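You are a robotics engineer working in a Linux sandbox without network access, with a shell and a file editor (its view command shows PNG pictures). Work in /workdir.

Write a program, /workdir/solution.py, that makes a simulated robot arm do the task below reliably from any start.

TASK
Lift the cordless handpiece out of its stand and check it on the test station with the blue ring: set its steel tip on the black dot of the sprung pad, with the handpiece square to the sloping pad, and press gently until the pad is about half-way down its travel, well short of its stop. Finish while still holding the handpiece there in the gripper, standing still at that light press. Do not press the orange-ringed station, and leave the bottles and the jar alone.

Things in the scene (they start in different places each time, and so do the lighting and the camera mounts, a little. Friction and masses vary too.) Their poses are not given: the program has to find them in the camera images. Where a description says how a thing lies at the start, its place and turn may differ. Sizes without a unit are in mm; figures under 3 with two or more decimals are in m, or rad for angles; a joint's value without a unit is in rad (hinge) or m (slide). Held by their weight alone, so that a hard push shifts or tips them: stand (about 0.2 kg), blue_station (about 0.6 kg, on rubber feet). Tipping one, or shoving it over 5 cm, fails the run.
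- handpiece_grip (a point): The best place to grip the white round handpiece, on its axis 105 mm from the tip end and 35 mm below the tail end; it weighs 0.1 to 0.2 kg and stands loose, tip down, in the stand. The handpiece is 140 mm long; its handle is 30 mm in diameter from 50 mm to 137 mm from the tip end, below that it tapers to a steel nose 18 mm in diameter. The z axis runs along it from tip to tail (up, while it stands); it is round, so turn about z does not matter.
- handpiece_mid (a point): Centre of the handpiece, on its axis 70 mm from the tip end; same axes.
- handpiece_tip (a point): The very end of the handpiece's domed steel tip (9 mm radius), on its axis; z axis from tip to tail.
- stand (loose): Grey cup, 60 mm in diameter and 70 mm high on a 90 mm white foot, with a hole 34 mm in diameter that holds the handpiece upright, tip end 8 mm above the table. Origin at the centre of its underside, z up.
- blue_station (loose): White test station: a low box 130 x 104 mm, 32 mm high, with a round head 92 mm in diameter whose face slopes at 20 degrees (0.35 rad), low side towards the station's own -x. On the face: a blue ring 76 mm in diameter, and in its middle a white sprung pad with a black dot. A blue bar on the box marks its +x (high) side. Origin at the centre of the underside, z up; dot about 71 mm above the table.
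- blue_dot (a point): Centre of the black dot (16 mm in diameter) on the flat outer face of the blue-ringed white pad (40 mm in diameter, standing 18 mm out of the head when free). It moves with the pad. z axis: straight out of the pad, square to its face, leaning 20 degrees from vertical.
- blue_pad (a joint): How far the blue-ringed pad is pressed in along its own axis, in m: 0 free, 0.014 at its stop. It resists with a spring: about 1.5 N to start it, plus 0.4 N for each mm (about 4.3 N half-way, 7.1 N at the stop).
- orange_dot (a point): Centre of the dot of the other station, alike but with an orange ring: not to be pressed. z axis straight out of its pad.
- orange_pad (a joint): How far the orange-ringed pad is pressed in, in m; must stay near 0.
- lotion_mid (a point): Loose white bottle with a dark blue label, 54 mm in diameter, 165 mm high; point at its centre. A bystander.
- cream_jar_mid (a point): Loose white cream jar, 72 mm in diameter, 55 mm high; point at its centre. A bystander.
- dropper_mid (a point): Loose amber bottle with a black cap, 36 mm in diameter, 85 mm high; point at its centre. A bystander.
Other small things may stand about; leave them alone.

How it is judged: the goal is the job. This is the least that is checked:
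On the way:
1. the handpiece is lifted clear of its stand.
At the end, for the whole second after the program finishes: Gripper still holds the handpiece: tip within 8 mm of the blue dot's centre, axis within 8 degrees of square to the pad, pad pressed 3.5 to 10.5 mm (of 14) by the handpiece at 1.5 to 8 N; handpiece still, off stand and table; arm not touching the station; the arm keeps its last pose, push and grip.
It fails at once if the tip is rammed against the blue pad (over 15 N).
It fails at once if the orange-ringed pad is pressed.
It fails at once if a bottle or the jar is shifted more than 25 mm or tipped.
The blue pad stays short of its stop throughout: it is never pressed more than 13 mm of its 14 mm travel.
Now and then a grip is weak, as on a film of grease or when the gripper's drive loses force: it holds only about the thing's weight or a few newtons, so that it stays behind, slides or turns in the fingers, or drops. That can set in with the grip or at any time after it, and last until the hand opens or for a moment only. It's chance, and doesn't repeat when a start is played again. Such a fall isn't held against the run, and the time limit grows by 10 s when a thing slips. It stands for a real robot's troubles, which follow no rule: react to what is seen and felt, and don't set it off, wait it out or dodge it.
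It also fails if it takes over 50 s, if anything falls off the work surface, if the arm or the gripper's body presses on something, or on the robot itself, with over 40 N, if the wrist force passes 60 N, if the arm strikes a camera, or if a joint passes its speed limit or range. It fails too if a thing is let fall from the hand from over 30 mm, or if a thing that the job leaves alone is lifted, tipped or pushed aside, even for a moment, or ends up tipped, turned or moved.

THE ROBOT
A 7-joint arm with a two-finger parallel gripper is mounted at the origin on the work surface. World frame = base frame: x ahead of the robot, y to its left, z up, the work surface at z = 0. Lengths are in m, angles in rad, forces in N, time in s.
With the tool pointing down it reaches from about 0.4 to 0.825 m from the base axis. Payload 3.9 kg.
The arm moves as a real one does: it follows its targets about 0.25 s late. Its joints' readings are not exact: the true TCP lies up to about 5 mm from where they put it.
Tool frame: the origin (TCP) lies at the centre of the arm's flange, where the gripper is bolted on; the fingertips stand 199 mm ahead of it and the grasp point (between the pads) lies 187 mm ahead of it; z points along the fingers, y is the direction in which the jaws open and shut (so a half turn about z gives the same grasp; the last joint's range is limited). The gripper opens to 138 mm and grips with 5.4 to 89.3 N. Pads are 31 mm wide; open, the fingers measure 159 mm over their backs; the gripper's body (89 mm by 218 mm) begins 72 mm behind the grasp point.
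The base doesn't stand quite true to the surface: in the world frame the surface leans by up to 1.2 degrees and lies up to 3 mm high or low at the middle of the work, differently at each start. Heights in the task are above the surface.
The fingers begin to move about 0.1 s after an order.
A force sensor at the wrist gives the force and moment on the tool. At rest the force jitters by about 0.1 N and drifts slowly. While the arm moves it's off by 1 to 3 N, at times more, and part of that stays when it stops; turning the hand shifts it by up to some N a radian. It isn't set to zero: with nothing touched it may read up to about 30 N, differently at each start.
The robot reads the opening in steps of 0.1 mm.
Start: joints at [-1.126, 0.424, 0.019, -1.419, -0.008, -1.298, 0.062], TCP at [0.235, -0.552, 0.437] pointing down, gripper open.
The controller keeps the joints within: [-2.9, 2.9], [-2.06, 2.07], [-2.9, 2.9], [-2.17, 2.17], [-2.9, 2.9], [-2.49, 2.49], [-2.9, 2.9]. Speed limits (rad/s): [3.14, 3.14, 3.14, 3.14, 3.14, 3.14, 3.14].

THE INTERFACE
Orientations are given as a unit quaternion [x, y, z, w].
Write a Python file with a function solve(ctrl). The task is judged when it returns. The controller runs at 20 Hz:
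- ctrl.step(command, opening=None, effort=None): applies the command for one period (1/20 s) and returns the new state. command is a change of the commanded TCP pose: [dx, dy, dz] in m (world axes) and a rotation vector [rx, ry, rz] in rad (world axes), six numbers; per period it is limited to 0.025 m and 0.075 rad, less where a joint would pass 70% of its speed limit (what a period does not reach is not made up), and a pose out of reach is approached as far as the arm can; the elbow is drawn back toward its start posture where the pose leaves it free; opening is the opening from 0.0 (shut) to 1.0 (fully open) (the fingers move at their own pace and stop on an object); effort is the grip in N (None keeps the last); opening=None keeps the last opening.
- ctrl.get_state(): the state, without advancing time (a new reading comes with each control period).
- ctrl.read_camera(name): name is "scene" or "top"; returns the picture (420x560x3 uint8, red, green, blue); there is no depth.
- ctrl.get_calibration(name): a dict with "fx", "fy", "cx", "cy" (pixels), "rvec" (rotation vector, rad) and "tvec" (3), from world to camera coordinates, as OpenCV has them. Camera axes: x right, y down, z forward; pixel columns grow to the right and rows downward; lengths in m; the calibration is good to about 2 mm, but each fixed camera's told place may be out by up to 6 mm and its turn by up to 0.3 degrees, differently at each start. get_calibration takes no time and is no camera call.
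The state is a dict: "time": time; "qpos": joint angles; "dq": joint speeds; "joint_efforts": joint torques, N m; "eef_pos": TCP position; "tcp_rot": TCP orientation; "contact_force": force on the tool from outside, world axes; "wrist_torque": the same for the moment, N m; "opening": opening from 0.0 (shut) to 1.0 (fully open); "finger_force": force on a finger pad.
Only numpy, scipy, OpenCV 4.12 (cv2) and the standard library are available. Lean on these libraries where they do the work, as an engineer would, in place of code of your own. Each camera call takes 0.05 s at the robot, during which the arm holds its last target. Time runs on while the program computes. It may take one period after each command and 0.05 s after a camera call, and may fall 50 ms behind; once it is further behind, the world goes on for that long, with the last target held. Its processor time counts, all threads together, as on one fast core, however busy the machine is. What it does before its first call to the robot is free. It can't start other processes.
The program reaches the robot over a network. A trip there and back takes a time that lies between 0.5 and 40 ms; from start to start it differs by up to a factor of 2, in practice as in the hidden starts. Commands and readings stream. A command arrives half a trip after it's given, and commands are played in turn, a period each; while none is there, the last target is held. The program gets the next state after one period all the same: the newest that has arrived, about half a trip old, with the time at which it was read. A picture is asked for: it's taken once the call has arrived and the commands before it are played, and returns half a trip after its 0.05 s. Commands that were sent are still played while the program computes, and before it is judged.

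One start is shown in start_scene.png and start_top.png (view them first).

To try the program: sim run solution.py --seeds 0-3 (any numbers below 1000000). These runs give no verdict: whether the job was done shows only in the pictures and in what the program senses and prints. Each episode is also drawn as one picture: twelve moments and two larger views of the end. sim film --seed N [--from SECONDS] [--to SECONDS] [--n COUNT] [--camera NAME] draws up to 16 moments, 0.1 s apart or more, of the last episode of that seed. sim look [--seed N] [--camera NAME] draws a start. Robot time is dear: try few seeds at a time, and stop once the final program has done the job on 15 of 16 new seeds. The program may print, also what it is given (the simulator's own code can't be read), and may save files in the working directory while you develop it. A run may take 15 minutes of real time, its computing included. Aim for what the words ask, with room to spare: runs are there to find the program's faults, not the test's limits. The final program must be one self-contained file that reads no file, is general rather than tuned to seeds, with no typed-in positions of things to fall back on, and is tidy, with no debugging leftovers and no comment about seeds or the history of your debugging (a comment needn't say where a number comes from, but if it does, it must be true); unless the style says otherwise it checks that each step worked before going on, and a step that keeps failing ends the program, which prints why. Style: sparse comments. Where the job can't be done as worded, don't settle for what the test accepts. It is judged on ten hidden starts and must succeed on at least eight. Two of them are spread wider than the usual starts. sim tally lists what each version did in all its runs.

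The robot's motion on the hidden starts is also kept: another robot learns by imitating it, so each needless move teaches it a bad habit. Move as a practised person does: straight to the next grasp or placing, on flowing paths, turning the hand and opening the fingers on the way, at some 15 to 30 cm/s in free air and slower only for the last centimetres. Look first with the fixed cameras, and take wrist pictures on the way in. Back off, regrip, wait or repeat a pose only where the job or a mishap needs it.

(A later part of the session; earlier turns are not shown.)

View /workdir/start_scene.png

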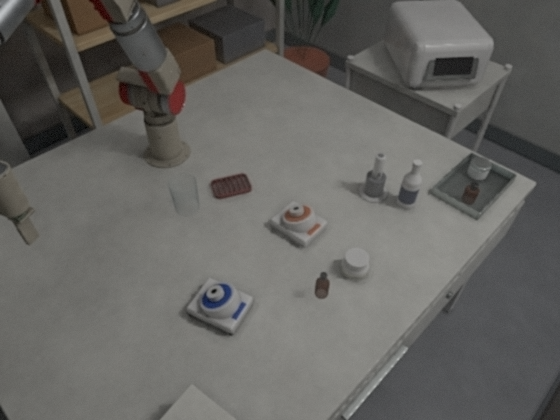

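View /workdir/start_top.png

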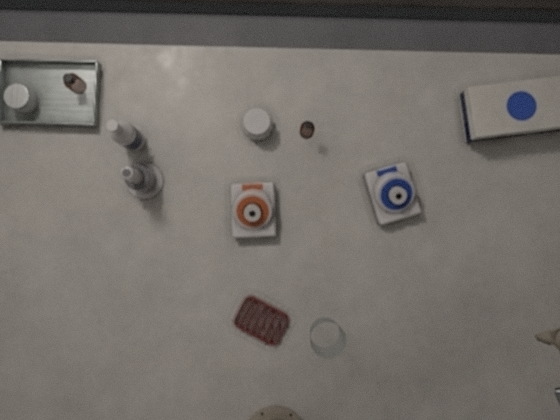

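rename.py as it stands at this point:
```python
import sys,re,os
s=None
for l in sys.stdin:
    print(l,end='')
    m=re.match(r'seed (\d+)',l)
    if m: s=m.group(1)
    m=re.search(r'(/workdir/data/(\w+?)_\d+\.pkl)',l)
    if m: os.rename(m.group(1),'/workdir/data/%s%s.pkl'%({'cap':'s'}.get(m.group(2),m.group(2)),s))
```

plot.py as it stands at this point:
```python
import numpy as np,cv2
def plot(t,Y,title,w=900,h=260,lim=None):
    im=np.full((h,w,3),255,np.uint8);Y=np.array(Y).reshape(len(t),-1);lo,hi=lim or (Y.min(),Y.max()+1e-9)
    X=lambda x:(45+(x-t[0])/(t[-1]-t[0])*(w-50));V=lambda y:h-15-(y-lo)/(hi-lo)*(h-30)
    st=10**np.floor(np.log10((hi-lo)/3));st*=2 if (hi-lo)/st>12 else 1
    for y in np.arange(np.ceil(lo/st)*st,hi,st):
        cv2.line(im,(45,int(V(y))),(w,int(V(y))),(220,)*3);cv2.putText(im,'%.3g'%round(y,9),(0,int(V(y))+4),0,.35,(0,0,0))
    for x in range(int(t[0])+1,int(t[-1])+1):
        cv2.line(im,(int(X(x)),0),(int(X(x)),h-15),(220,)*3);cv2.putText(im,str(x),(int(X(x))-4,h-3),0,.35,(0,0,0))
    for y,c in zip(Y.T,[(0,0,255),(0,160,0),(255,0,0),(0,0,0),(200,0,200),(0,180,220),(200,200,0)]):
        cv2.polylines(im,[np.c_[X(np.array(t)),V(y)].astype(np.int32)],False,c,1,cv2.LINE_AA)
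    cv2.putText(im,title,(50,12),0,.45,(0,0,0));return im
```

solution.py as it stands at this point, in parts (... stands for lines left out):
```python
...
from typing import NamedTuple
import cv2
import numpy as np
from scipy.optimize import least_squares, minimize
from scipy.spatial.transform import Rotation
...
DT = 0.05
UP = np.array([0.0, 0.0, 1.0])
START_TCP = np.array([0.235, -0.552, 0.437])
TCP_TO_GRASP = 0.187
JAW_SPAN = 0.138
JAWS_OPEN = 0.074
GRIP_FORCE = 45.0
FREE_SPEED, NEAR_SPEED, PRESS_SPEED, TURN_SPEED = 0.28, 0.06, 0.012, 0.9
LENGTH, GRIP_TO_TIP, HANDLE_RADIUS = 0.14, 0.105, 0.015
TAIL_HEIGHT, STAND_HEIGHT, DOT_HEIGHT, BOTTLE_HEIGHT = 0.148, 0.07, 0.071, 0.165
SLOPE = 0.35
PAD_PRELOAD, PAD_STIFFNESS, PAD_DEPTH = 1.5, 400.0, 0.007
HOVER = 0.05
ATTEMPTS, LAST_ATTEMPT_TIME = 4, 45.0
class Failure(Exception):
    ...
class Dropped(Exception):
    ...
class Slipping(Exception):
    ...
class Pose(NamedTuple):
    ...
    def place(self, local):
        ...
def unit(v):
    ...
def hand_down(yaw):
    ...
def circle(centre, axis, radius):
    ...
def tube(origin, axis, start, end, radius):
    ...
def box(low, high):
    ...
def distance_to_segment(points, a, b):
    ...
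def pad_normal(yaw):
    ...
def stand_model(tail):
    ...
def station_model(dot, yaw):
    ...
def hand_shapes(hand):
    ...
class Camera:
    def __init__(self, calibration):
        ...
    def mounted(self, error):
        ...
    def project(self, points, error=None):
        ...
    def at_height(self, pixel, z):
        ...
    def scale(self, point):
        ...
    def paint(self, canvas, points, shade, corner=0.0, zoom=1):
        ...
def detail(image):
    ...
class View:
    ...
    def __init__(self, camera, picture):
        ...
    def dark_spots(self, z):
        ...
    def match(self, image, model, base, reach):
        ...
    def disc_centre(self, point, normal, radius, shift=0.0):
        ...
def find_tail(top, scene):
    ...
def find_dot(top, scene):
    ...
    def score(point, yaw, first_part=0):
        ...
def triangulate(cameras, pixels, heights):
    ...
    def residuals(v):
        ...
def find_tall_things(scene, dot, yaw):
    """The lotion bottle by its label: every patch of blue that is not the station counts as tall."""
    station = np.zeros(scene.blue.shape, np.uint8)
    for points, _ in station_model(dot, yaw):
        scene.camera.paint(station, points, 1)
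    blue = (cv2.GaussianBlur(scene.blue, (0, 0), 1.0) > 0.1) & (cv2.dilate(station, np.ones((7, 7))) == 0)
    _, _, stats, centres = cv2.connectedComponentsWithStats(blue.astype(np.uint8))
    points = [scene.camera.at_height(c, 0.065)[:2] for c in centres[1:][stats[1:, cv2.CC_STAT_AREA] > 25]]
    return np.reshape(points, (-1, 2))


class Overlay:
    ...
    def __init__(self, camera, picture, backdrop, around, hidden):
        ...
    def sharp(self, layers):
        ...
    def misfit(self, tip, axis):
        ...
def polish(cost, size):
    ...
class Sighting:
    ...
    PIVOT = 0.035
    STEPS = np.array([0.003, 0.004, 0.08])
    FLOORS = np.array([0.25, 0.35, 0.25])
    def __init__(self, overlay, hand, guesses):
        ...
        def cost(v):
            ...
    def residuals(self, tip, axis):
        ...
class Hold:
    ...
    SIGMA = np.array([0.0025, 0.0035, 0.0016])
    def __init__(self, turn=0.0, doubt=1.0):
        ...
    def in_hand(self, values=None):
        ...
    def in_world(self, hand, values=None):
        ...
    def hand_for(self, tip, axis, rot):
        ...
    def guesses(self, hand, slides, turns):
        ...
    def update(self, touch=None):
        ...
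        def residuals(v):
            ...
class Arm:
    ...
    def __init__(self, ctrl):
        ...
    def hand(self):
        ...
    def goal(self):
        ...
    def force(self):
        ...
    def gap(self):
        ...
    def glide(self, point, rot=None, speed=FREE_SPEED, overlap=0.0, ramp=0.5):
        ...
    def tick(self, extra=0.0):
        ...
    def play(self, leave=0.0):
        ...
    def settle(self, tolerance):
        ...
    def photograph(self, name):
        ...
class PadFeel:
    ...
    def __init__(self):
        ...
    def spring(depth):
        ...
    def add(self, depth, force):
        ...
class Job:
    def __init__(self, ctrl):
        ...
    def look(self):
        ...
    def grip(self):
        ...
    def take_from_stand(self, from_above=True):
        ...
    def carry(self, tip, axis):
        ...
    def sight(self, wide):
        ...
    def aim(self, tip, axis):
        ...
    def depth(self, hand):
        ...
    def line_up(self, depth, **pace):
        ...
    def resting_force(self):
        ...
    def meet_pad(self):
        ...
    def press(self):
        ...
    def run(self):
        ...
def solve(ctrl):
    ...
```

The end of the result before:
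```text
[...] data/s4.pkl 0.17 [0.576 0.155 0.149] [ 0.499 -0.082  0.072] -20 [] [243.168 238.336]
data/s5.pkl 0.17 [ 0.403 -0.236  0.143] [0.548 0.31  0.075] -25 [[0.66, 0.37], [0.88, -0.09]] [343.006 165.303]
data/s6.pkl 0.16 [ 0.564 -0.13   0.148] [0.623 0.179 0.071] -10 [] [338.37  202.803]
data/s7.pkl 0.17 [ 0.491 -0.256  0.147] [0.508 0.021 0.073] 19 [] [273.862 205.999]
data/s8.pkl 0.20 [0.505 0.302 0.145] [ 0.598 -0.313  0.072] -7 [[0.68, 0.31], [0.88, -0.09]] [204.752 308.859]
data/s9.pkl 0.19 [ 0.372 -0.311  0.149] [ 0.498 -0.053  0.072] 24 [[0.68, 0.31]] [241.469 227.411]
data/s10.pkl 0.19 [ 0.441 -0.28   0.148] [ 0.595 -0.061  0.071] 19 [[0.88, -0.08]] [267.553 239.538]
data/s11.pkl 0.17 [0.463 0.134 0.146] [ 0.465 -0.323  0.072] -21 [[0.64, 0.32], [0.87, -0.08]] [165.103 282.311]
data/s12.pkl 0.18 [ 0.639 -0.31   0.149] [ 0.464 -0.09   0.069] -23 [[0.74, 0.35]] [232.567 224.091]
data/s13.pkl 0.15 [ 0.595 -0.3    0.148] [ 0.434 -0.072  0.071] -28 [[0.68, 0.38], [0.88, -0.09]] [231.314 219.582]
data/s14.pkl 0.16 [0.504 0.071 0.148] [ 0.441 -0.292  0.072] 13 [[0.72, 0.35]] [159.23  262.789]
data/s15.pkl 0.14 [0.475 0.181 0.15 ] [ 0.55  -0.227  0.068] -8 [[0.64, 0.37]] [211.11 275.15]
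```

```bash
cd /workdir; cat > t4.py <<'E'
import pickle
from solution import *
ims=[]
for s in range(16):
    d=pickle.load(open(f'data/s{s}.pkl','rb'));v=View(Camera(d['scene_cal']),d['scene'][0])
    b=cv2.GaussianBlur(v.blue,(0,0),1.)[120:380,120:450]
    ims.append(cv2.applyColorMap(np.clip(b/.12*255,0,255).astype(np.uint8),cv2.COLORMAP_JET))
cv2.imwrite('pics/z.png',np.vstack([np.hstack(ims[i:i+4]) for i in (0,4,8,12)]))
E
python3 t4.py
```

View /workdir/pics/z.png

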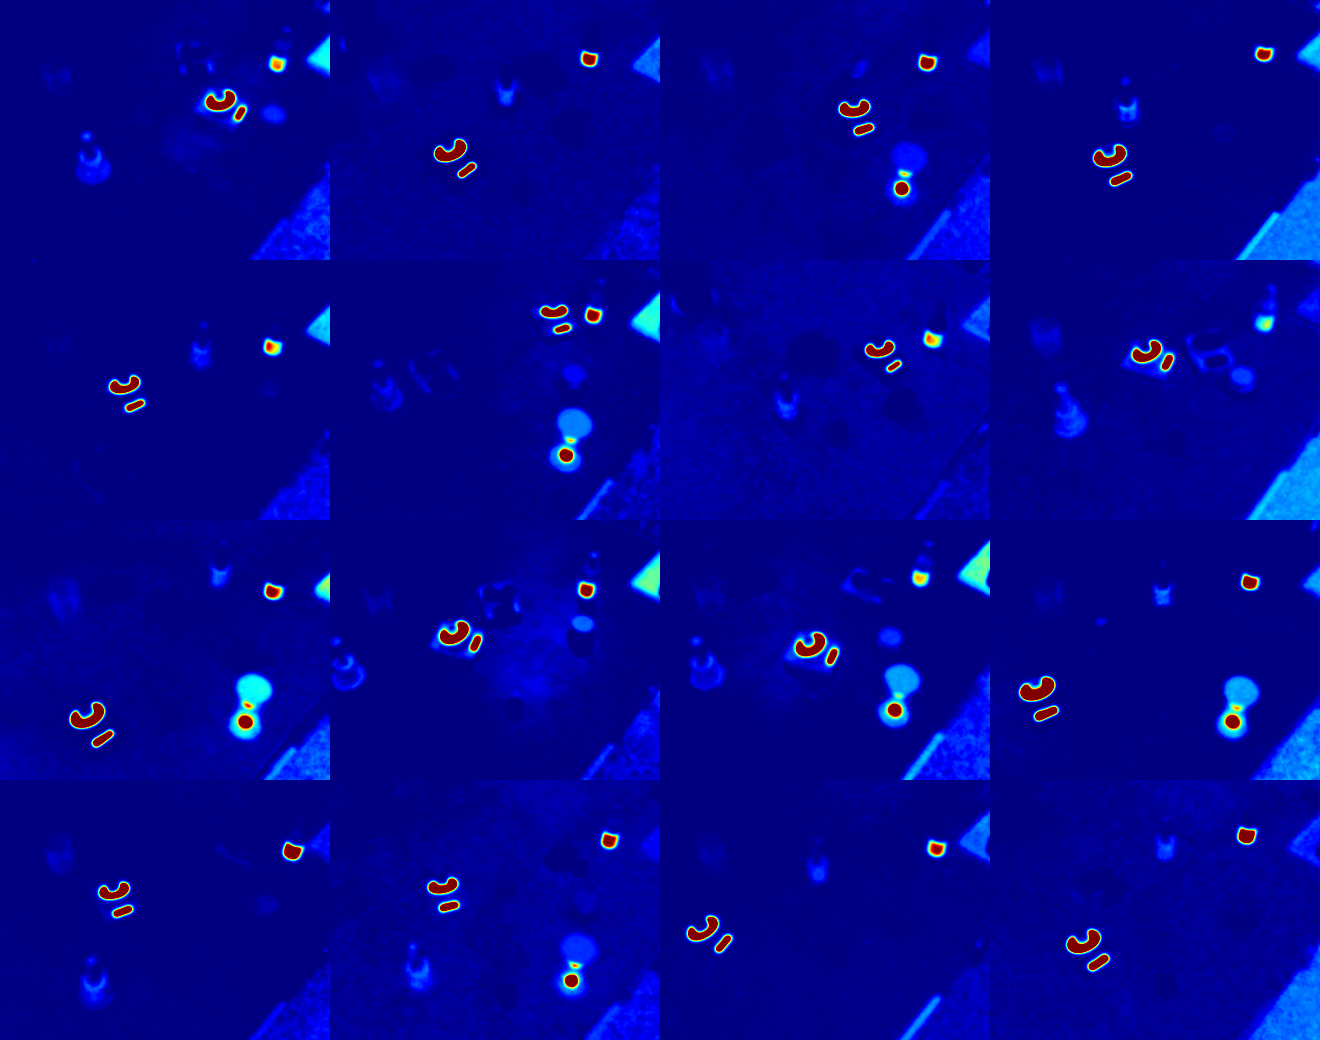

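```bash
cd /workdir; sed -i 's/(0, 0), 1.0) > 0.1) &/(0, 0), 1.0) > 0.045) \&/' solution.py
cat > dbg.py <<'E'

np.set_printoptions(precision=1, suppress=True, linewidth=200)
def _wrap(cls, name, after):
    f = getattr(cls, name)
    def g(self, *a, **k):
        r = f(self, *a, **k); after(self, r, a, k); return r
    setattr(cls, name, g)
def _v(h): return h.values * [1e3, 1e3, 1e3, 1e3, 57.3]
def _init(j, r, a, k):
    print('tail', j.tail * 1e3, 'dot', j.dot * 1e3, 'yaw %.0f' % np.degrees(np.arctan2(-j.normal[1], -j.normal[0])))
    NOTES.append(dict(tail=j.tail, dot=j.dot, n=j.normal, cams={n: (c.centre, c.R) for n, c in j.cameras.items()}))
_wrap(Job, '__init__', _init)
_wrap(Sighting, '__init__', lambda s, r, a, k: print('   sighting misfit %.2f' % s.misfit, 'sigma*10', s.sigma * 10, end=' '))
_wrap(Hold, 'update', lambda h, r, a, k: (print('   hold', _v(h), len(h.sightings)), NOTES.append(dict(hold=h.values.copy()))))
_wrap(Job, 'meet_pad', lambda j, r, a, k: print('   t %.1f touch' % j.arm.state['time'], None if r.touch is None else round(r.touch * 1e3, 1)))
_wrap(Job, 'grip', lambda j, r, a, k: print('   t %.1f grip gap %.1f ff %.1f' % (j.arm.state['time'], j.arm.gap * 1e3, j.arm.state['finger_force'])))
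E
cat > go.sh <<'E'
#!/bin/bash
# usage: go.sh seeds [fault file]
cat solution.py logwrap.py dbg.py $2 > dev.py; sim run dev.py --seeds $1 | python3 rename.py | grep -v -e '^ */workdir/data' -e 'printed:' | sed 's/(forces smoothed.*limit)//'
E
chmod +x go.sh; ./go.sh 0-5
```

```text
seed 0: ran (12.32 s, 0.25 s of it while the program computed)
  peaks : {'wrist_N': 4.75, 'joint_speed': 0.18}
    tail [ 541.5 -241.7  147.3] dot [656.2 128.4  74. ] yaw 14
       t 3.9 grip gap 29.5 ff 44.6
       sighting misfit 0.15 sigma*10 [3.1 4.9 3.3]    hold [ 0.7 -1.3  0.   0.   0. ] 1
       sighting misfit 0.13 sigma*10 [3.2 5.3 3.2]    hold [ 1.1 -1.3  0.2  0.   0.1] 2
       t 9.6 touch -0.5
       hold [ 0.9 -1.5  0.6  0.1  0. ] 2
    holding the pad down with 3.7 N
    end time 9.85
seed 1: ran (13.9 s, 0.25 s of it while the program computed)
  peaks : {'wrist_N': 5.43, 'joint_speed': 0.25}
    tail [536.7 100.6 146.4] dot [ 562.9 -157.9   70.1] yaw -5
       t 4.9 grip gap 29.3 ff 44.6
       sighting misfit 0.11 sigma*10 [2.9 4.2 3. ]    hold [-0.7  0.9 -0.3 -0.  -0. ] 1
       sighting misfit 0.23 sigma*10 [3.1 5.2 3.4]    hold [-1.1  0.4 -0.5 -0.1 -0. ] 2
       t 10.1 touch -3.3
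       hold [-3.3 -1.   1.7  0.2 -0. ] 2
    holding the pad down with 3.6 N
    end time 11.40
seed 2: ran (12.94 s, 0.24 s of it while the program computed)
  peaks : {'wrist_N': 4.11, 'joint_speed': 0.24}
    tail [538.5 185.1 148.8] dot [633.8  44.8  72.1] yaw -24
       t 5.1 grip gap 29.5 ff 44.6
       sighting misfit 0.34 sigma*10 [3.9 8.8 5.1]    hold [ 0.3 -2.1 -0.4 -0.   0. ] 1
       sighting misfit 0.25 sigma*10 [3.3 4.7 3.5]    hold [ 0.2 -2.6 -0.6 -0.1  0. ] 2
       t 10.1 touch 0.4
       hold [ 0.4 -2.4 -0.9 -0.1  0. ] 2
    holding the pad down with 3.6 N
    end time 10.44
seed 3: ran (12.22 s, 0.23 s of it while the program computed)
  peaks : {'wrist_N': 7.13, 'joint_speed': 0.27}
    tail [509.8 -57.  147. ] dot [ 590.  -200.    71.5] yaw -17
       t 4.3 grip gap 29.6 ff 44.3
       sighting misfit 0.60 sigma*10 [4.6 7.1 5.8]    hold [ 0.8 -0.3  0.4  0.   0. ] 1
       sighting misfit 0.34 sigma*10 [3.7 7.  3.6]    hold [ 0.9 -0.1  0.5  0.   0. ] 2
       t 9.4 touch 0.6
       hold [ 1.2  0.1 -0.  -0.   0. ] 2
    holding the pad down with 4.0 N
    end time 9.72
seed 4: ran (13.48 s, 0.23 s of it while the program computed)
  peaks : {'wrist_N': 4.23, 'joint_speed': 0.22}
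    tail [575.9 154.8 148.9] dot [499.2 -82.1  71.7] yaw -20
       t 5.2 grip gap 29.3 ff 44.7
       sighting misfit 0.36 sigma*10 [3.7 4.9 5.3]    hold [-2.1  0.7 -1.3 -0.1 -0. ] 1
       sighting misfit 0.25 sigma*10 [3.2 4.6 3.5]    hold [-2.8  0.4 -1.8 -0.2 -0. ] 2
       t 10.7 touch -0.5
       hold [-3.1  0.2 -1.4 -0.1 -0. ] 2
    holding the pad down with 3.7 N
    end time 10.98
seed 5: ran (13.64 s, 0.24 s of it while the program computed)
  peaks : {'wrist_N': 4.85, 'joint_speed': 0.28}
    tail [ 403.2 -236.   143.2] dot [548.  310.4  75.1] yaw -25
       t 3.6 grip gap 29.5 ff 44.5
       sighting misfit 0.18 sigma*10 [3.3 4.4 3.5]    hold [ 1.6 -1.8  0.3  0.   0. ] 1
       sighting misfit 0.28 sigma*10 [3.6 4.9 3.8]    hold [ 1.5 -1.9  0.2  0.   0. ] 2
       t 10.0 touch -0.9
       hold [ 1.1 -2.5  0.8  0.1  0. ] 2
    holding the pad down with 4.6 N
    end time 11.14
seed 0 drawn, picture: /workdir/pics/film_26_0.png
seed 1 drawn, picture: /workdir/pics/film_26_1.png
seed 2 drawn, picture: /workdir/pics/film_26_2.png
seed 3 drawn, picture: /workdir/pics/film_26_3.png
seed 4 drawn, picture: /workdir/pics/film_26_4.png
seed 5 drawn, picture: /workdir/pics/film_26_5.png
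6 run
```

```bash
cd /workdir; cat > endz.py <<'E'
import pickle,sys
from solution import *
from plot import plot
rows=[]
for s in sys.argv[1:]:
    d=pickle.load(open(f'data/run{s}.pkl','rb'));N=d['notes'][0];r=[]
    for n in ('scene','top'):
        cam=Camera(d['cal'][n]);cam.centre,cam.R=N['cams'][n];P=[p for p in d['pics'] if p[0]==n]
        c=cam.project(N['dot']);g=150/np.median(P[0][1][150:300,150:400])
        for im,depth in ((P[0][1],0),(P[-1][1],.007)):
            p=cv2.getRectSubPix(im,(37,37),tuple(np.rint(c)))[...,::-1]*g
            p=cv2.resize(np.clip(p,0,255).astype(np.uint8),None,fx=7,fy=7,interpolation=cv2.INTER_CUBIC)
            pts=[circle(N['dot']-depth*N['n'],N['n'],.02)]
            if depth:
                C=N['dot']+.002*N['n'];pts.append(circle(C,unit(cam.centre-C),.009))
            for q in (cam.project(np.vstack(pts))-np.rint(c)+18.5)*7-.5: cv2.circle(p,tuple(q.round().astype(int).tolist()),1,(0,0,255),-1)
            r.append(p)
    S=d['states'];t=np.array([x['time'] for x in S]);Rs=Rotation.from_quat([x['tcp_rot'] for x in S]);G=np.array([x['eef_pos'] for x in S])+Rs.apply([0,0,.187])
    F=np.array([x['contact_force']@N['n'] for x in S]);dep=((N['dot']-G)@N['n']+.105)*1e3;k=t>t[-1]-4
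    r.append(plot(t[k],np.c_[F[k]-F[k][:15].mean(),dep[k]],s+' F, depth',w=380,h=259,lim=(-4,12)))
    r.append(plot(t[1:],np.linalg.norm(np.diff(G,axis=0),axis=1)/np.diff(t)*100,'speed',w=450,h=259))
    rows.append(np.hstack(r))
cv2.imwrite('pics/z.png',np.vstack(rows))
E
python3 endz.py 0 1 2 3 4 5
```

View /workdir/pics/z.png

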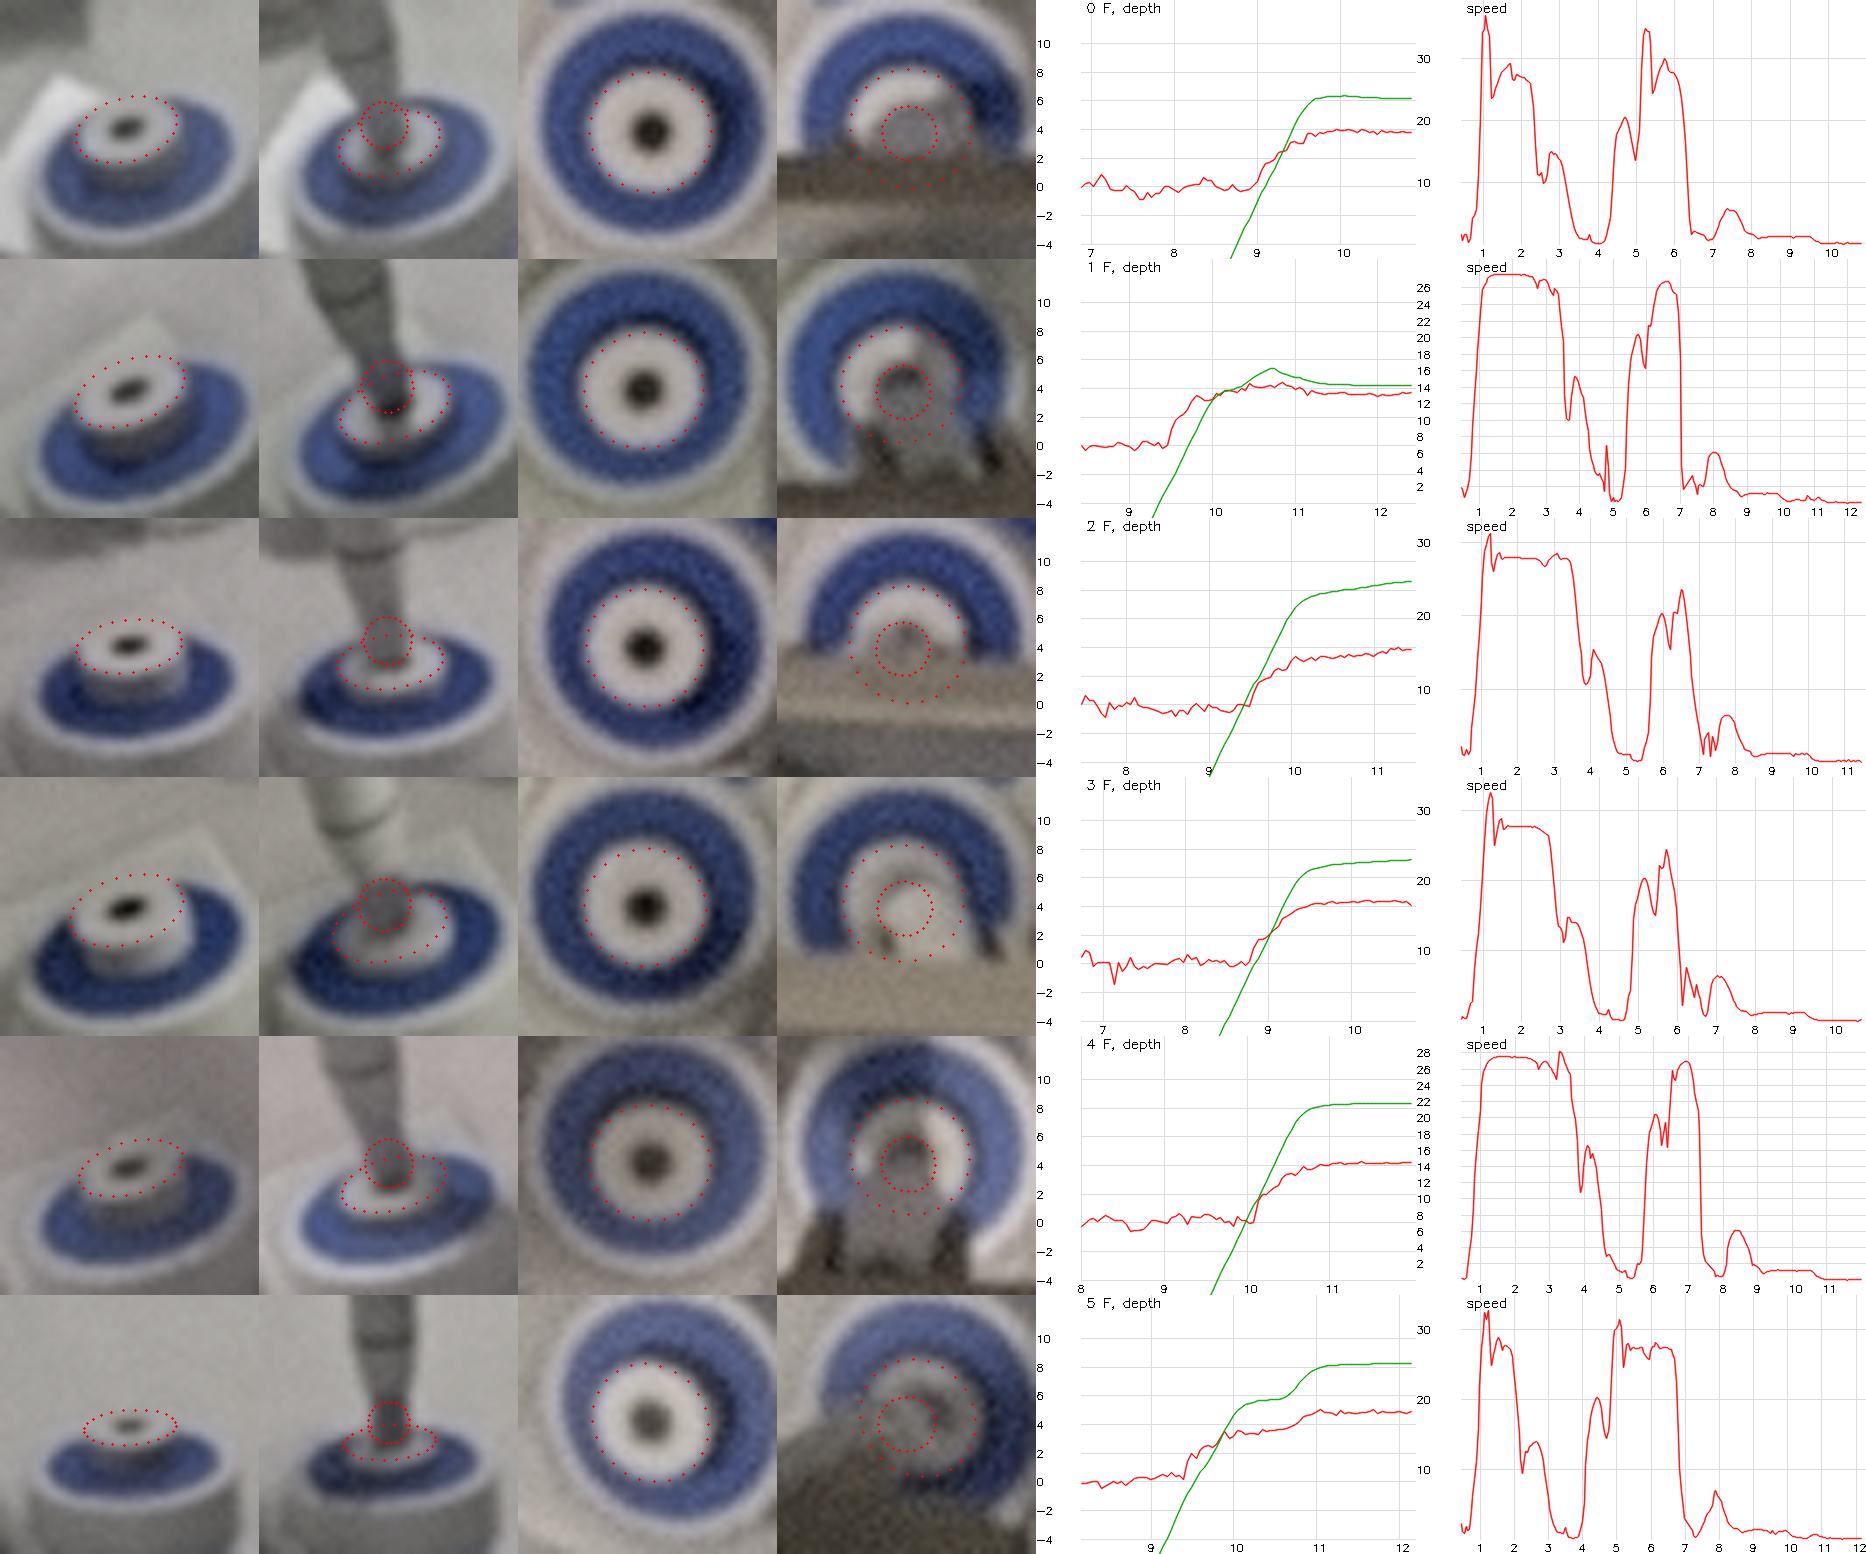

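```bash
cd /workdir; cat > f_drop.py <<'E'

# dev only: lets go of the handpiece in mid-carry, then records what the cameras see from home
def _run(self):
    arm=self.arm
    self.take_from_stand()
    self.carry(self.dot+HOVER*self.normal,self.normal)
    n=len(arm.plan); frac=(self.tail[0]*1e4)%1
    for i in range(int(16+(n-16)*(.25+.75*frac))): arm.tick()
    arm.jaws=.034
    for _ in range(6): arm.tick()
    arm.holding=False; arm.plan=arm.plan[:0]; arm.jaws=JAWS_OPEN
    for _ in range(6): arm.tick()
    self.look()
    arm.glide(arm.goal.point+.04*UP); arm.glide(*self.home,overlap=.5); arm.settle(.003); self.look()
Job.run=_run
E
./go.sh 6-11 f_drop.py | grep -v drawn; cat > dz.py <<'E'
import pickle,sys
from solution import *
rows=[]
for s in sys.argv[1:]:
    d=pickle.load(open(f'data/run{s}.pkl','rb'));r=[]
    for n,w in (('scene',np.s_[110:400,90:470]),('top',np.s_[60:350,90:470])):
        P=[p[1].astype(np.float32) for p in d['pics'] if p[0]==n];g=150/np.median(P[0][150:300,150:400])
        r+=[P[-1][w]*g,128+(P[-1]-P[0])[w]*3]
    r.append(128+(P[-1]-P[-2])[w]*3)
    rows.append(np.hstack(r)[...,::-1])
cv2.imwrite('pics/z.png',np.clip(np.vstack(rows),0,255).astype(np.uint8))
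E
python3 dz.py 6 7 8 9 10 11; for s in 6 7 8 9 10 11; do cp data/run$s.pkl data/drop$s.pkl; done
```

View /workdir/pics/z.png

```text
seed 6: ran (13.36 s, 0.17 s of it while the program computed)
  peaks : {'wrist_N': 5.76, 'joint_speed': 0.27}
    tail [ 564.2 -130.4  148.1] dot [622.6 179.2  71.5] yaw -10
       t 4.2 grip gap 29.3 ff 44.7
    end time 10.86
seed 7: ran (11.87 s, 0.18 s of it while the program computed)
  peaks : {'wrist_N': 5.14, 'joint_speed': 0.17}
    tail [ 491.  -256.4  146.8] dot [508.2  20.7  72.7] yaw 19
       t 3.8 grip gap 29.5 ff 44.5
    end time 9.37
seed 8: ran (13.8 s, 0.22 s of it while the program computed)
  peaks : {'wrist_N': 4.96, 'joint_speed': 0.23}
    tail [505.5 301.9 145.2] dot [ 597.8 -313.5   72.1] yaw -7
       t 5.6 grip gap 29.3 ff 44.6
    end time 11.30
seed 9: ran (6.88 s, 0.2 s of it while the program computed)
  peaks : {'wrist_N': 4.32, 'joint_speed': 0.16}
    tail [ 371.8 -311.2  149.5] dot [497.5 -53.   71.8] yaw 24
       t 3.6 grip gap 29.3 ff 44.9
    Traceback (most recent call last):
      File "/workdir/dev.py", line 660, in solve
        try: _solve(L)
             ~~~~~~^^^
      File "/workdir/dev.py", line 643, in solve
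        Job(ctrl).run()
        ~~~~~~~~~~~~~^^
      File "/workdir/dev.py", line 691, in _run
        for i in range(int(16+(n-16)*(.25+.75*frac))): arm.tick()
                                                       ~~~~~~~~^^
      File "/workdir/dev.py", line 423, in tick
        raise Dropped("the handpiece slipped out of the fingers")
    program.Dropped: the handpiece slipped out of the fingers
    end time 4.40
seed 10: ran (11.64 s, 0.18 s of it while the program computed)
  peaks : {'wrist_N': 4.73, 'joint_speed': 0.17}
    tail [ 441.1 -280.2  148. ] dot [594.8 -61.   71.4] yaw 19
       t 3.6 grip gap 29.3 ff 44.9
    end time 9.16
seed 11: ran (12.35 s, 0.17 s of it while the program computed)
  peaks : {'wrist_N': 4.84, 'joint_speed': 0.21}
    tail [462.8 134.4 145.9] dot [ 465.5 -323.3   72. ] yaw -21
       t 4.9 grip gap 29.5 ff 44.5
    end time 9.87
6 run
```

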